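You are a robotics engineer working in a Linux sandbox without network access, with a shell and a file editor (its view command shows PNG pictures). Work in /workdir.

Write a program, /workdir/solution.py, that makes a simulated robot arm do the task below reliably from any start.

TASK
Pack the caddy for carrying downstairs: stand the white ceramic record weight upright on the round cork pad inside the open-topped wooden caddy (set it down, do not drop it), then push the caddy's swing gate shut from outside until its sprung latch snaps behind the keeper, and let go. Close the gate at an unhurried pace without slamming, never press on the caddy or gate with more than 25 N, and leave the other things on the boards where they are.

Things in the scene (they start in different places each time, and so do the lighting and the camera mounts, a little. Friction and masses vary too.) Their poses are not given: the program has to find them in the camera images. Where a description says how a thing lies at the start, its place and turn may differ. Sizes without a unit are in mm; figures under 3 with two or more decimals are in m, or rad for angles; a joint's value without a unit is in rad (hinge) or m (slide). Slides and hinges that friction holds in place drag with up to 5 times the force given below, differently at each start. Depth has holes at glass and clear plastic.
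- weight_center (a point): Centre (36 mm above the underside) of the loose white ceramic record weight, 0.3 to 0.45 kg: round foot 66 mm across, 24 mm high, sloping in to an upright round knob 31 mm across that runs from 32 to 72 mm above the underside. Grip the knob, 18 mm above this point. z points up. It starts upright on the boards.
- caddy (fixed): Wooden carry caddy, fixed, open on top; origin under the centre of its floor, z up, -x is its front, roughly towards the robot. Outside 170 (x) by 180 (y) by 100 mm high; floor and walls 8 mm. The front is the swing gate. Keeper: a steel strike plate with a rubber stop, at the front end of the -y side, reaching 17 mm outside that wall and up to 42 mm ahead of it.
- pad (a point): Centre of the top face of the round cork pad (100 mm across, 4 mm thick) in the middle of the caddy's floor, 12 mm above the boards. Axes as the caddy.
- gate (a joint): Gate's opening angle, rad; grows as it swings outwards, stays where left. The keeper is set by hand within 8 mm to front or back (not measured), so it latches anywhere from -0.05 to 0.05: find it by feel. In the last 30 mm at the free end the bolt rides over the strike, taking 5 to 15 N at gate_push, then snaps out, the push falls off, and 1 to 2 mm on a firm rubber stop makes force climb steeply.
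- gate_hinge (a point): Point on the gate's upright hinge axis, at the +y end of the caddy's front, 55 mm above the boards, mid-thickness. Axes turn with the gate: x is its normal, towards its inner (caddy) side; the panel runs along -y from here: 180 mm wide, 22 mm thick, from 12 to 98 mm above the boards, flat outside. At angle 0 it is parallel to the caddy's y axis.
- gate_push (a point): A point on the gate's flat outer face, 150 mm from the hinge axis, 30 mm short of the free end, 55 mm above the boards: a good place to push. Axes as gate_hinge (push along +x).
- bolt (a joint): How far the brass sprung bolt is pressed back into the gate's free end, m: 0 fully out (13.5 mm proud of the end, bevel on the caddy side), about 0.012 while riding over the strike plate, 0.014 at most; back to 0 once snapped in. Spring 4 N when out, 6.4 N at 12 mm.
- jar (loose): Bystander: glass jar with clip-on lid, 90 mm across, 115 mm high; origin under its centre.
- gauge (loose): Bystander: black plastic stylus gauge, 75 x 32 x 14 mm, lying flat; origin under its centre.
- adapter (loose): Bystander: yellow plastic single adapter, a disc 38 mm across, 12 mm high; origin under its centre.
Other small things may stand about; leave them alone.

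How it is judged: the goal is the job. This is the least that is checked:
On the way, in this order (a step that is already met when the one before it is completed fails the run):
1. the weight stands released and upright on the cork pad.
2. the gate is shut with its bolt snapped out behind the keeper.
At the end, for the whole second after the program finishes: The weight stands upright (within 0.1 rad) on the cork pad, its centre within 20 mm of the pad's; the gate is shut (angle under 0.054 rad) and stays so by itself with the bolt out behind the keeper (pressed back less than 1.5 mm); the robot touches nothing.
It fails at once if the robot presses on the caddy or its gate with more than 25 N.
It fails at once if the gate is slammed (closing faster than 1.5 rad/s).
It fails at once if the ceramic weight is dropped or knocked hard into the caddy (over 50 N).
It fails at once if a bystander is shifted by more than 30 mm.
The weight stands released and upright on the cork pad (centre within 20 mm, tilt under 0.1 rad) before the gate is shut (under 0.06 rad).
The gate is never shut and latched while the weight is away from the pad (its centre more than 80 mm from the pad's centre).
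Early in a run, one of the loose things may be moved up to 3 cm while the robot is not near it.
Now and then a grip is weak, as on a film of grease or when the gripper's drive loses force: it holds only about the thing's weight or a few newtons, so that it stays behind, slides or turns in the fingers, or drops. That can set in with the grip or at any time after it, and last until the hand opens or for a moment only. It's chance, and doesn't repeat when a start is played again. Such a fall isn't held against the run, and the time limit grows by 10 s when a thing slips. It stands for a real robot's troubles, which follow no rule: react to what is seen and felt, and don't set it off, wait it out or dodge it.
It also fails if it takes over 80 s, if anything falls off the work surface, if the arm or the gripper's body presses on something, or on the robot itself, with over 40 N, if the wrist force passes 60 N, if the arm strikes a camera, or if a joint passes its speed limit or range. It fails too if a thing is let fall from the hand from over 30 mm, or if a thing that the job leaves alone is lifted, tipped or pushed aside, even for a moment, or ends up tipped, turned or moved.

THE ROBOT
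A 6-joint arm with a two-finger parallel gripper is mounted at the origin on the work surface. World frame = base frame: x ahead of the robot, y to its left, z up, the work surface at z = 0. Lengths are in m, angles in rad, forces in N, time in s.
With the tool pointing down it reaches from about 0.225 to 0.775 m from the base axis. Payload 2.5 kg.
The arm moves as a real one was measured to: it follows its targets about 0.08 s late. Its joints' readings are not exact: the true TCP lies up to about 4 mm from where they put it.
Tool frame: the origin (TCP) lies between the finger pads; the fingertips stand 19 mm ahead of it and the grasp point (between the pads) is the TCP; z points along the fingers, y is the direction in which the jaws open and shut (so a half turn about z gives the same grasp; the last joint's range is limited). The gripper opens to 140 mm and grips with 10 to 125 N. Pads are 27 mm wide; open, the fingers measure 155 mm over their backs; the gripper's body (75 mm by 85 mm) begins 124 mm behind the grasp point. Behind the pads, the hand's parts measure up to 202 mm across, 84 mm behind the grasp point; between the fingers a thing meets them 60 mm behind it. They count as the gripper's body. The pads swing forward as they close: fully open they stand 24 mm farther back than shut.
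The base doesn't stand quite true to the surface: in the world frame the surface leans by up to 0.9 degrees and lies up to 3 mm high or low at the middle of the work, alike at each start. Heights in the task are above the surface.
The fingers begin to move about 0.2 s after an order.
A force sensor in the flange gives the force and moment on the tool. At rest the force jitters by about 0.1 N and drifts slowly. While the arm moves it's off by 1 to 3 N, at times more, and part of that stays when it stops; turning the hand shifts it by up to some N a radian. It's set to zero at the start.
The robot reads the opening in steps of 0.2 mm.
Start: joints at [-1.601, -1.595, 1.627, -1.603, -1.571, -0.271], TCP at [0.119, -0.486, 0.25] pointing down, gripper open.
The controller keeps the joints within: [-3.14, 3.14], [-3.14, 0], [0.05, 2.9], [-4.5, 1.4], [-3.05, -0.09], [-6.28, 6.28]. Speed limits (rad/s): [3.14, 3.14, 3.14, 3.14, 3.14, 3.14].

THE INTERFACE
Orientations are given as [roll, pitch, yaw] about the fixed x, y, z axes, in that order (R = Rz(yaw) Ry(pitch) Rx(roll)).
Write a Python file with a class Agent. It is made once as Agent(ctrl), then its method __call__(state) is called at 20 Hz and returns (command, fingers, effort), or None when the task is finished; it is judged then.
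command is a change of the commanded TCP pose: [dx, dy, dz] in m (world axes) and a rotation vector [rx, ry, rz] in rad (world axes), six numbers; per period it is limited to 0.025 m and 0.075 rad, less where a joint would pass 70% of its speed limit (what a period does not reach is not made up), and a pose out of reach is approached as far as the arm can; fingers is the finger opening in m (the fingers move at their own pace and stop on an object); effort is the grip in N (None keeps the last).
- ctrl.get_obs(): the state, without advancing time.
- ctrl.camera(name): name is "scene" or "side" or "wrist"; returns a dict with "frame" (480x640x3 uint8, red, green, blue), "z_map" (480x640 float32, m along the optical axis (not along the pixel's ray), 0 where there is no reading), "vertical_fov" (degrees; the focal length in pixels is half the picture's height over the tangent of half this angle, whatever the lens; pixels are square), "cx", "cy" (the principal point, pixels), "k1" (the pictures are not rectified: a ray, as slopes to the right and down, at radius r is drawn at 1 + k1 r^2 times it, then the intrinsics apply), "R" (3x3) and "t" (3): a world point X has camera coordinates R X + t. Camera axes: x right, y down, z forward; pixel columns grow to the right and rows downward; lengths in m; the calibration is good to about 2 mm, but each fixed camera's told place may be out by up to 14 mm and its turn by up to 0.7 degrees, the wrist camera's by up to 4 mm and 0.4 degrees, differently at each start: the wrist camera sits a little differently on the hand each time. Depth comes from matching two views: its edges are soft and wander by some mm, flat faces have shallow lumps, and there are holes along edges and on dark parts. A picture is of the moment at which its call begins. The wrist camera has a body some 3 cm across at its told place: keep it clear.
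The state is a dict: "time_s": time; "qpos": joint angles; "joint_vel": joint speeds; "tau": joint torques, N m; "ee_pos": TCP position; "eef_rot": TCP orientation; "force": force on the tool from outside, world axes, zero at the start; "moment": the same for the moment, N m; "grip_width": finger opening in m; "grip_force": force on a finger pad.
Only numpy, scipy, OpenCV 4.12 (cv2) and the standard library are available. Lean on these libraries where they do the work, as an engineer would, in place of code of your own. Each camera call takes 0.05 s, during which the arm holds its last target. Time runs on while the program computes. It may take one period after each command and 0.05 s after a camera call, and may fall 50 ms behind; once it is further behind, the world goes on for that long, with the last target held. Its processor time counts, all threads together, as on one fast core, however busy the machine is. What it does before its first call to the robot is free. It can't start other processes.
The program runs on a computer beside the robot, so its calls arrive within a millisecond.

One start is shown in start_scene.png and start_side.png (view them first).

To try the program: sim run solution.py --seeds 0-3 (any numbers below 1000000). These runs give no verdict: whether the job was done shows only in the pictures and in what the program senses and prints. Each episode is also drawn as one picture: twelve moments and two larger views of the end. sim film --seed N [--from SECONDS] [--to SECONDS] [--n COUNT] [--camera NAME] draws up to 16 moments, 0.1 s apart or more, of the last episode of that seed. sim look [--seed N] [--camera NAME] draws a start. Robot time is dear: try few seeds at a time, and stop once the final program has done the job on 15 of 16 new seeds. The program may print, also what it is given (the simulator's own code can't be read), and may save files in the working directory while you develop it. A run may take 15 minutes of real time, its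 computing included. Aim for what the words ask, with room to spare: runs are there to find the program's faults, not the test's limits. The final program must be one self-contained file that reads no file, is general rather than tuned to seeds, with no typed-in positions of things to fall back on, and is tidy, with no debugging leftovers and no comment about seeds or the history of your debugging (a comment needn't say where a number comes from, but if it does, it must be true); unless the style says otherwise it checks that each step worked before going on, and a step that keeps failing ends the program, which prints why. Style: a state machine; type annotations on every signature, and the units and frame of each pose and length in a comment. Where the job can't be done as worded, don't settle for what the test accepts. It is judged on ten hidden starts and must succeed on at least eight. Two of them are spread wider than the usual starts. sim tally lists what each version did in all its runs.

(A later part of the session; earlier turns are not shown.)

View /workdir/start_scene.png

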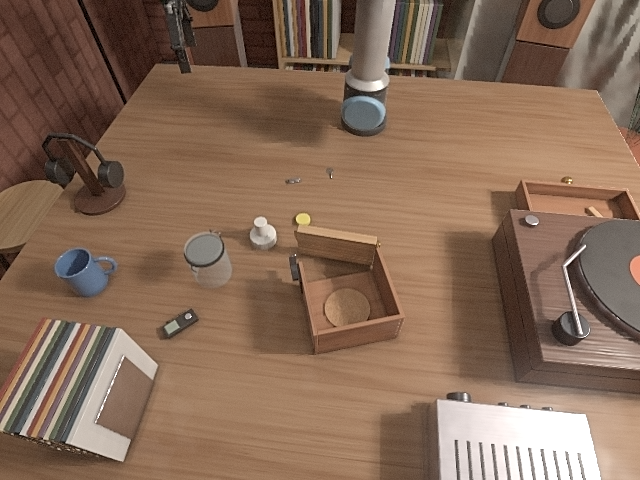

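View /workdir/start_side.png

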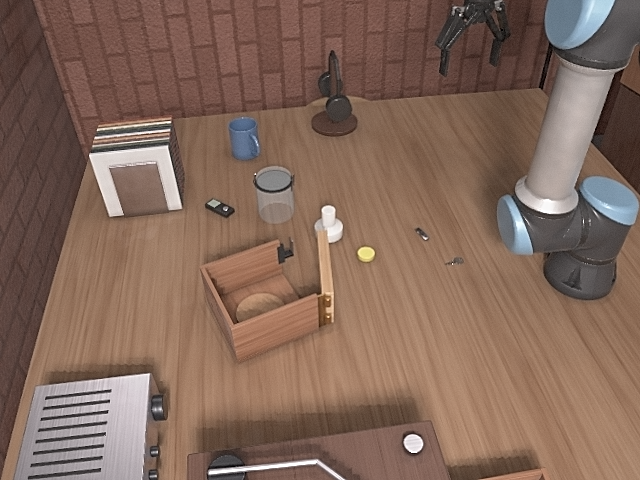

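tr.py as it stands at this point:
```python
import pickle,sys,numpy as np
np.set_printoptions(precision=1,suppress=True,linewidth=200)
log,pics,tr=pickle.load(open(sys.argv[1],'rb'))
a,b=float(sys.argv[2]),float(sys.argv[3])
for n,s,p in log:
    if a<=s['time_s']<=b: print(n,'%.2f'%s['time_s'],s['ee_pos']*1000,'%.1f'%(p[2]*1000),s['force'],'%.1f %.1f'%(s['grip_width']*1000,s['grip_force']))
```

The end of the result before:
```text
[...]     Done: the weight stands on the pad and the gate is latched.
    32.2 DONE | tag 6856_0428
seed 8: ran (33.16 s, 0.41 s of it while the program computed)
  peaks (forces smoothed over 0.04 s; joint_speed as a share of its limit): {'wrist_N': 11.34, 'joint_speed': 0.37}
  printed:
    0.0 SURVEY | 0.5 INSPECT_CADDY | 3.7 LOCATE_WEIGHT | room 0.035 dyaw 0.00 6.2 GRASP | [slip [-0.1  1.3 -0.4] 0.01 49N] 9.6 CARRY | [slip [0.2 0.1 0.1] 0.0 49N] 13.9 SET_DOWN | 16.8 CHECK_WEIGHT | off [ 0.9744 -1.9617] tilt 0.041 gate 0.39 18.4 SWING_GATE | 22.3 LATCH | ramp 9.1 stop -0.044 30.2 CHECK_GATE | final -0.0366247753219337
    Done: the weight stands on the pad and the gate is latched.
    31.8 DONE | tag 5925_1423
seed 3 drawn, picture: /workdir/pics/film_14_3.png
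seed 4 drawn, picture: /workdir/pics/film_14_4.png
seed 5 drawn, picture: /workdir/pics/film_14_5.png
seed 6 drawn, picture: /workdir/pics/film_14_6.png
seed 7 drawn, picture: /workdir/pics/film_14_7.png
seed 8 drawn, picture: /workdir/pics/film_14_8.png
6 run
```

```bash
cd /workdir; python3 - <<'E'
import pickle,glob,numpy as np
for f in glob.glob('data/run_*'):
    log,pics,tr=pickle.load(open(f,'rb')); F=np.array([s['force'] for n,s,p in log]);d=np.linalg.norm(np.diff(F,axis=0),axis=1);i=d.argmax()+1
    print(f,log[i][0],log[i][1]['time_s'],d.max(),' '.join('%.1f'%b for a,b in tr[-28:]))
E
python3 tr.py data/run_6752_0681.pkl 8.2 9.2;python3 tr.py data/run_6752_0681.pkl 13.2 15.6
```

```text
data/run_6110_0316.pkl GRASP 7.9667 19.9610857296507 7.6 7.3 7.4 7.7 7.8 8.0 8.1 8.4 8.3 8.2 8.0 1.5 2.7 2.8 2.9 3.0 2.0 2.4 2.3 2.4 0.3 0.2 0.8 0.8 2.5 4.2 6.0 8.0
data/run_6988_0454.pkl GRASP 7.8167 13.125902928889163 7.6 7.5 8.1 7.8 8.1 7.9 8.2 7.9 8.2 8.7 8.6 9.0 2.8 2.5 2.7 2.6 2.7 2.4 2.9 0.9 1.1 1.1 0.9 1.3 2.4 4.0 5.5 7.4
data/run_6217_0771.pkl GRASP 8.4667 18.787124265468385 7.6 7.4 7.3 7.4 7.9 8.0 8.0 8.1 8.3 8.4 -0.3 2.1 1.8 2.1 2.2 1.9 1.9 1.8 -0.0 -0.2 0.2 0.4 0.3 0.4 1.5 2.8 4.3 6.1
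data/run_6752_0681.pkl SET_DOWN 14.7083 30.810323551438252 7.7 7.8 7.7 8.2 7.8 8.0 8.2 8.2 8.4 8.4 8.4 8.6 7.6 2.9 2.8 2.5 2.7 2.3 2.6 2.4 0.1 0.2 0.4 0.6 1.7 3.0 4.9 6.9
data/run_5925_1423.pkl GRASP 8.9083 14.363463526186845 8.3 8.2 8.7 8.6 8.5 8.7 8.9 9.0 9.1 9.0 2.8 2.8 2.9 2.7 2.9 2.9 2.8 2.7 0.9 1.5 1.1 1.2 1.2 1.0 2.1 3.5 5.4 7.2
data/run_6856_0428.pkl GRASP 9.075 16.14524859753248 7.4 7.3 7.3 7.7 7.5 7.9 8.2 8.1 8.3 8.4 8.4 8.4 8.7 2.4 2.5 2.3 2.1 2.1 1.8 2.4 -0.2 0.4 0.0 0.4 0.9 2.1 4.0 6.0
GRASP 8.21 [ 352.5 -266.7   53.6] 52.5 [-2.6 -0.6 -1.7] 62.1 0.0
GRASP 8.26 [ 352.5 -266.6   52.7] 52.5 [-2.6  0.1 -0.9] 62.1 0.0
GRASP 8.31 [ 352.5 -266.6   52.5] 52.5 [-2.1 -0.2 -0.7] 62.1 0.0
GRASP 8.36 [ 352.5 -266.6   52.4] 52.5 [-2.  -0.2 -0.7] 62.1 0.0
GRASP 8.41 [ 352.6 -266.7   52.5] 52.5 [-1.6 -0.5 -0.7] 62.1 0.0
GRASP 8.46 [ 352.6 -266.7   52.5] 52.5 [-2.1 -0.3 -0.7] 52.0 0.0
GRASP 8.51 [ 352.6 -266.7   52.5] 52.5 [-1.9 -0.6 -0.9] 39.6 0.0
GRASP 8.56 [ 352.7 -266.9   52.7] 52.5 [-6.6  8.6 23.3] 28.5 49.4
GRASP 8.61 [ 352.8 -267.    52.9] 52.5 [-1.6 -0.5  6. ] 28.5 49.0
GRASP 8.66 [ 352.9 -267.1   52.9] 52.5 [-1.8  0.   6.2] 28.5 49.0
GRASP 8.71 [ 352.9 -267.1   52.9] 53.1 [-1.6 -0.2  6. ] 28.5 49.0
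GRASP 8.76 [ 352.8 -267.    53. ] 54.9 [-1.  -0.5  2.9] 28.5 48.8
GRASP 8.81 [ 352.6 -266.7   53.2] 57.2 [-1.7 -0.2 -5.4] 28.5 49.0
GRASP 8.86 [ 352.4 -266.4   54.1] 59.8 [-1.8  0.1 -5.8] 28.5 49.0
GRASP 8.91 [ 352.3 -266.4   56.1] 62.1 [-2.1 -0.1 -5.1] 28.5 49.0
GRASP 8.96 [ 352.4 -266.4   58.4] 63.8 [-1.2  0.1 -4.7] 28.5 49.0
GRASP 9.01 [ 352.4 -266.5   60.8] 64.5 [-1.3 -0.2 -4.5] 28.5 49.0
GRASP 9.06 [ 352.5 -266.5   62.7] 64.5 [-1.9  0.6 -4.2] 28.5 49.0
GRASP 9.11 [ 352.5 -266.6   63.8] 64.5 [-1.8  0.5 -4.3] 28.5 49.0
GRASP 9.16 [ 352.5 -266.5   64.2] 64.5 [-2.   0.1 -4.4] 28.5 49.0
CARRY 13.21 [675.7  67.8 109.1] 100.0 [-2.6  0.7 -5.7] 28.5 49.0
SET_DOWN 13.26 [675.5  67.8 103.4] 100.0 [-3.1 -0.9 -7.2] 28.5 49.0
SET_DOWN 13.31 [675.5  67.8 100.3] 100.0 [-2.6  0.3 -5.8] 28.5 49.0
SET_DOWN 13.36 [675.6  67.8  99.4] 100.0 [-2.   0.3 -5. ] 28.5 49.0
SET_DOWN 13.41 [675.7  67.8  99.4] 100.0 [-1.8  0.  -4.8] 28.5 49.0
SET_DOWN 13.46 [675.8  67.8  99.5] 100.0 [-1.7  0.3 -4.5] 28.5 49.0
SET_DOWN 13.51 [675.9  67.8  99.5] 99.5 [-1.9  0.3 -4.4] 28.5 49.0
SET_DOWN 13.61 [675.9  67.8  99.5] 98.2 [-2.   0.5 -4.6] 28.5 49.0
SET_DOWN 13.66 [675.9  67.8  99.2] 96.7 [-1.8  0.6 -3.8] 28.5 49.0
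SET_DOWN 13.71 [676.   67.8  98.3] 95.4 [-2.   0.1 -4.1] 28.5 49.0
SET_DOWN 13.76 [675.9  67.8  96.9] 94.9 [-2.8 -0.2 -3.8] 28.5 49.0
SET_DOWN 13.81 [675.9  67.8  95.6] 94.9 [-2.6 -0.3 -4. ] 28.5 49.0
SET_DOWN 13.86 [675.8  67.8  94.7] 94.9 [-2.  -0.3 -4.6] 28.5 49.0
SET_DOWN 13.91 [675.8  67.8  94.4] 94.9 [-1.9  0.3 -4.4] 28.5 49.0
SET_DOWN 13.96 [675.8  67.8  94.4] 94.9 [-1.9  0.3 -4. ] 28.5 49.0
SET_DOWN 14.01 [675.9  67.8  94.4] 94.9 [-2.   0.2 -4. ] 28.5 49.0
SET_DOWN 14.06 [675.9  67.8  94.4] 94.5 [-2.3  0.2 -3.9] 28.5 49.0
SET_DOWN 14.16 [675.9  67.8  94.4] 93.2 [-2.1  0.4 -3.7] 28.5 49.0
SET_DOWN 14.21 [675.9  67.8  94.1] 91.4 [-2.1  0.2 -3.4] 28.5 49.0
SET_DOWN 14.26 [676.   67.8  93.2] 89.0 [-2.2  0.3 -4. ] 28.5 49.0
SET_DOWN 14.31 [676.   67.8  91.7] 86.3 [-1.7  0.4 -4.2] 28.5 49.0
SET_DOWN 14.36 [676.   67.8  89.5] 83.4 [-1.9 -0.1 -3.8] 28.5 49.0
SET_DOWN 14.41 [675.9  67.8  87. ] 80.4 [-1.6 -0.4 -4. ] 28.5 49.0
SET_DOWN 14.46 [675.9  67.8  84.2] 77.5 [-2.   0.5 -4. ] 28.5 49.0
SET_DOWN 14.51 [675.9  67.8  81.2] 74.8 [-2.5  1.  -4.3] 28.5 49.0
SET_DOWN 14.56 [675.9  67.8  78.2] 72.4 [-2.3 -0.3 -4.8] 28.5 49.0
SET_DOWN 14.61 [675.8  67.8  75.5] 70.6 [-2.3 -0.1 -4.5] 28.5 49.0
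SET_DOWN 14.66 [675.8  67.8  73. ] 69.3 [-2.5 -0.1 -4.8] 28.5 49.0
SET_DOWN 14.71 [675.8  67.8  70.9] 68.9 [-13.4   3.   23.8] 28.5 52.1
SET_DOWN 14.76 [676.3  67.8  70.8] 68.9 [-9.9  1.  17.4] 28.5 50.9
SET_DOWN 14.81 [676.5  67.8  70.7] 68.9 [-12.4   0.5  23.4] 28.5 51.5
SET_DOWN 14.86 [676.5  67.8  70.8] 68.9 [-11.9   0.3  22.1] 28.5 51.4
SET_DOWN 14.91 [676.6  67.8  70.8] 68.9 [-10.5   0.6  20.2] 28.5 51.2
SET_DOWN 14.96 [676.6  67.8  70.8] 68.9 [-10.7   0.8  20.3] 28.5 51.2
SET_DOWN 15.01 [676.6  67.8  70.8] 68.9 [-10.9   0.4  20.1] 28.5 51.2
SET_DOWN 15.06 [676.6  67.8  70.8] 68.7 [-10.8   0.6  20.5] 28.5 51.2
SET_DOWN 15.11 [676.6  67.8  70.8] 68.4 [-11.1   0.9  21.3] 28.5 51.2
SET_DOWN 15.16 [676.7  67.8  70.7] 68.4 [-12.2   0.6  24.3] 28.5 51.4
SET_DOWN 15.21 [676.7  67.8  70.7] 68.4 [-13.2   0.8  25.9] 28.5 51.6
SET_DOWN 15.26 [676.7  67.8  70.7] 68.4 [-13.2   0.6  25.8] 28.5 51.7
SET_DOWN 15.31 [676.7  67.7  70.7] 68.4 [-13.2   0.7  25.4] 28.5 51.7
SET_DOWN 15.36 [676.7  67.8  70.7] 68.4 [-13.2   0.6  25.7] 28.5 51.7
SET_DOWN 15.41 [676.5  67.8  69.7] 68.4 [-2.2  0.  -1.2] 38.4 0.0
SET_DOWN 15.46 [676.2  67.8  68.8] 68.4 [-2.  -0.4 -1.2] 50.8 0.0
CHECK_WEIGHT 15.51 [676.1  67.7  68.5] 70.0 [-1.6 -0.3 -1. ] 61.2 0.0
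CHECK_WEIGHT 15.56 [676.   67.7  68.6] 74.4 [-1.6 -0.4 -1.4] 61.9 0.0
```

```bash
cd /workdir; cat part1.py part2.py > sol_dev.py; cat > t2.py <<'E'
from sol_dev import *
import pickle,glob
np.set_printoptions(precision=1,suppress=True)
ims=[]
for f in sorted(glob.glob('data/run_*')):
    log,pics,tr=pickle.load(open(f,'rb')); print(f)
    for n,c,s,st in pics:
        if n!='wrist' or s['grip_width']>0.04: continue
        class C:
            def camera(_,n): return c
        a=Agent(C()); a.obs=s; a.position=s['ee_pos']; a.rotation=Rotation.from_euler('xyz',s['eef_rot'])
        v=a.look('wrist'); bz=v.boards_z(a.position)
        P=v.points[v.white]+bz*UP; P=P[np.linalg.norm(P-a.position,axis=1)<.11]
        r=[fit_weight(thin(P,300),a.position-(0.056+sl)*UP,UP) for sl in(0,.02)]
        print('  ',st,len(P),'bz %.1f'%(bz*1000),[('%.2f'%(m*1000),(b-a.position)*1000,ax*100) for m,b,ax in r])
        if st=='SET_DOWN' and len(ims)<12:
            hsv=cv2.cvtColor(c['frame'],cv2.COLOR_RGB2HSV);im=c['frame'][...,::-1].copy();im2=im.copy();im2[(hsv[...,1]<60)&(hsv[...,2]>90)]=(0,0,255)
            ims.append(np.vstack([im[130:370,170:410],im2[130:370,170:410]]))
cv2.imwrite('m.png',np.hstack(ims[::2]))
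E
python3 t2.py
```

View /workdir/m.png

```text
data/run_5925_1423.pkl
   GRASP 1351 bz -4.1 [('0.49', array([  0.1,   1.8, -56.3]), array([ -0.3,  -0.8, 100. ])), ('0.48', array([  0.1,   1.9, -56.3]), array([ -0.3,  -0.4, 100. ]))]
   CARRY 1339 bz -4.2 [('0.43', array([ -0. ,   1.5, -56.2]), array([  0.2,   0.6, 100. ])), ('0.43', array([ -0. ,   1.5, -56.2]), array([  0.2,   0.6, 100. ]))]
   SET_DOWN 1428 bz 2.4 [('1.29', array([  0.3,   4.4, -56.3]), array([  0.3,   1.5, 100. ])), ('3.87', array([  3.6,  12.7, -29.4]), array([-2. ,  2.6, 99.9]))]
   SET_DOWN 1423 bz 2.4 [('1.04', array([  0.2,   4.1, -56.3]), array([  0.5,   2.5, 100. ])), ('3.54', array([  2.1,  11.3, -29.5]), array([-1.9,  2.8, 99.9]))]
data/run_6110_0316.pkl
   GRASP 1181 bz -5.8 [('0.48', array([  0.3,  -0.8, -56.2]), array([ -0.7,   0.6, 100. ])), ('0.48', array([  0.3,  -0.8, -56.2]), array([ -0.7,   0.6, 100. ]))]
   CARRY 1143 bz -6.0 [('0.48', array([  0.1,  -0.4, -56.1]), array([  0.2,   0.9, 100. ])), ('0.48', array([  0.1,  -0.4, -56.1]), array([  0.2,   0.9, 100. ]))]
   SET_DOWN 1227 bz -1.2 [('0.49', array([ -0.2,  -0.4, -57.7]), array([  0.3,   0.2, 100. ])), ('3.15', array([ -0.1,  -8.4, -29.8]), array([ 5.7, -7.8, 99.5]))]
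   SET_DOWN 1228 bz -1.2 [('0.48', array([ -0.2,  -1. , -57.8]), array([  0.6,  -0.4, 100. ])), ('3.17', array([  0.8,  -8.9, -29.8]), array([ 6. , -6.7, 99.6]))]
data/run_6217_0771.pkl
   GRASP 1317 bz -2.3 [('0.50', array([ -0.3,  -0.6, -56.1]), array([  0.1,  -0.2, 100. ])), ('3.16', array([  3.6,  -7.9, -28.5]), array([ 6.1, -4.4, 99.7]))]
   CARRY 1292 bz -2.6 [('0.49', array([ -0.2,  -0.6, -56.2]), array([  0.3,  -0.2, 100. ])), ('0.49', array([ -0.2,  -0.6, -56.2]), array([  0.3,  -0.2, 100. ]))]
   SET_DOWN 1352 bz 3.6 [('1.02', array([ -0.8,   2. , -56.1]), array([  0.6,   2.3, 100. ])), ('inf', array([  3.4,   9.8, -20. ]), array([48.3, 16.9, 85.9]))]
   SET_DOWN 1364 bz 3.6 [('0.83', array([ -0.7,   1.2, -56.1]), array([  0.5,   1.6, 100. ])), ('3.59', array([ -0.5,   9.2, -28.9]), array([ 0.7,  4.9, 99.9]))]
data/run_6752_0681.pkl
   GRASP 1258 bz -3.4 [('0.46', array([ -1.1,   0.8, -56.3]), array([  0.9,   0.9, 100. ])), ('0.46', array([ -1.1,   0.8, -56.3]), array([  0.9,   0.9, 100. ]))]
   CARRY 1248 bz -3.9 [('0.44', array([ -0.9,   0.8, -56.3]), array([ -0. ,  -0.3, 100. ])), ('0.44', array([ -0.9,   0.8, -56.3]), array([ -0. ,  -0.3, 100. ]))]
   SET_DOWN 1470 bz 2.6 [('2.79', array([  2.3,   8.9, -56. ]), array([-0.5, -3.3, 99.9])), ('5.47', array([ 32.5,  26.7, -19.5]), array([-49.7, -33.7,  80. ]))]
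   SET_DOWN 1464 bz 2.6 [('2.59', array([  1.7,   7.8, -56. ]), array([ -0.1,  -2.7, 100. ])), ('4.43', array([-10.9,   3.4, -17.7]), array([79.2, 56.4, 23.4]))]
data/run_6856_0428.pkl
   GRASP 1303 bz -4.2 [('0.47', array([  0.9,   1.4, -56.2]), array([  0.8,   0.9, 100. ])), ('3.19', array([  6.1,   7.1, -28.9]), array([ 5. ,  3. , 99.8]))]
   CARRY 1277 bz -4.1 [('0.48', array([  1.1,   1.1, -56.3]), array([  0.8,   1. , 100. ])), ('3.08', array([  6.1,   7.6, -29.3]), array([ 3.7,  4.3, 99.8]))]
   SET_DOWN 1351 bz 2.7 [('0.68', array([  0.8,   1.4, -56.3]), array([  0.7,  -0.3, 100. ])), ('0.70', array([  1.4,   2.1, -56.4]), array([ 3. ,  2.2, 99.9]))]
   SET_DOWN 1343 bz 2.7 [('0.68', array([  1.3,   1.6, -56.4]), array([  1.2,   1.8, 100. ])), ('0.68', array([  1.4,   1.7, -56.4]), array([  1.7,   2.2, 100. ]))]
data/run_6988_0454.pkl
   GRASP 1272 bz -4.8 [('0.53', array([  0.6,   0.6, -56.1]), array([  1.4,   1.4, 100. ])), ('0.53', array([  0.6,   0.6, -56.1]), array([  1.4,   1.4, 100. ]))]
   CARRY 1251 bz -5.0 [('0.46', array([  0.7,  -0.1, -56.2]), array([ -0.4,  -0.4, 100. ])), ('3.23', array([  5.9,   6.6, -28.7]), array([ 5.1,  3.7, 99.8]))]
   SET_DOWN 1416 bz -1.5 [('1.95', array([  3.6,   4.6, -55.9]), array([  1.4,  -1. , 100. ])), ('4.19', array([ 13.3,   7.9, -29.6]), array([-4. ,  2.9, 99.9]))]
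   SET_DOWN 1402 bz -1.6 [('2.06', array([  3.8,   4.8, -55.9]), array([  1.3,  -1. , 100. ])), ('4.28', array([ 13.1,   8.4, -29.3]), array([-2.4,  2.4, 99.9]))]
```

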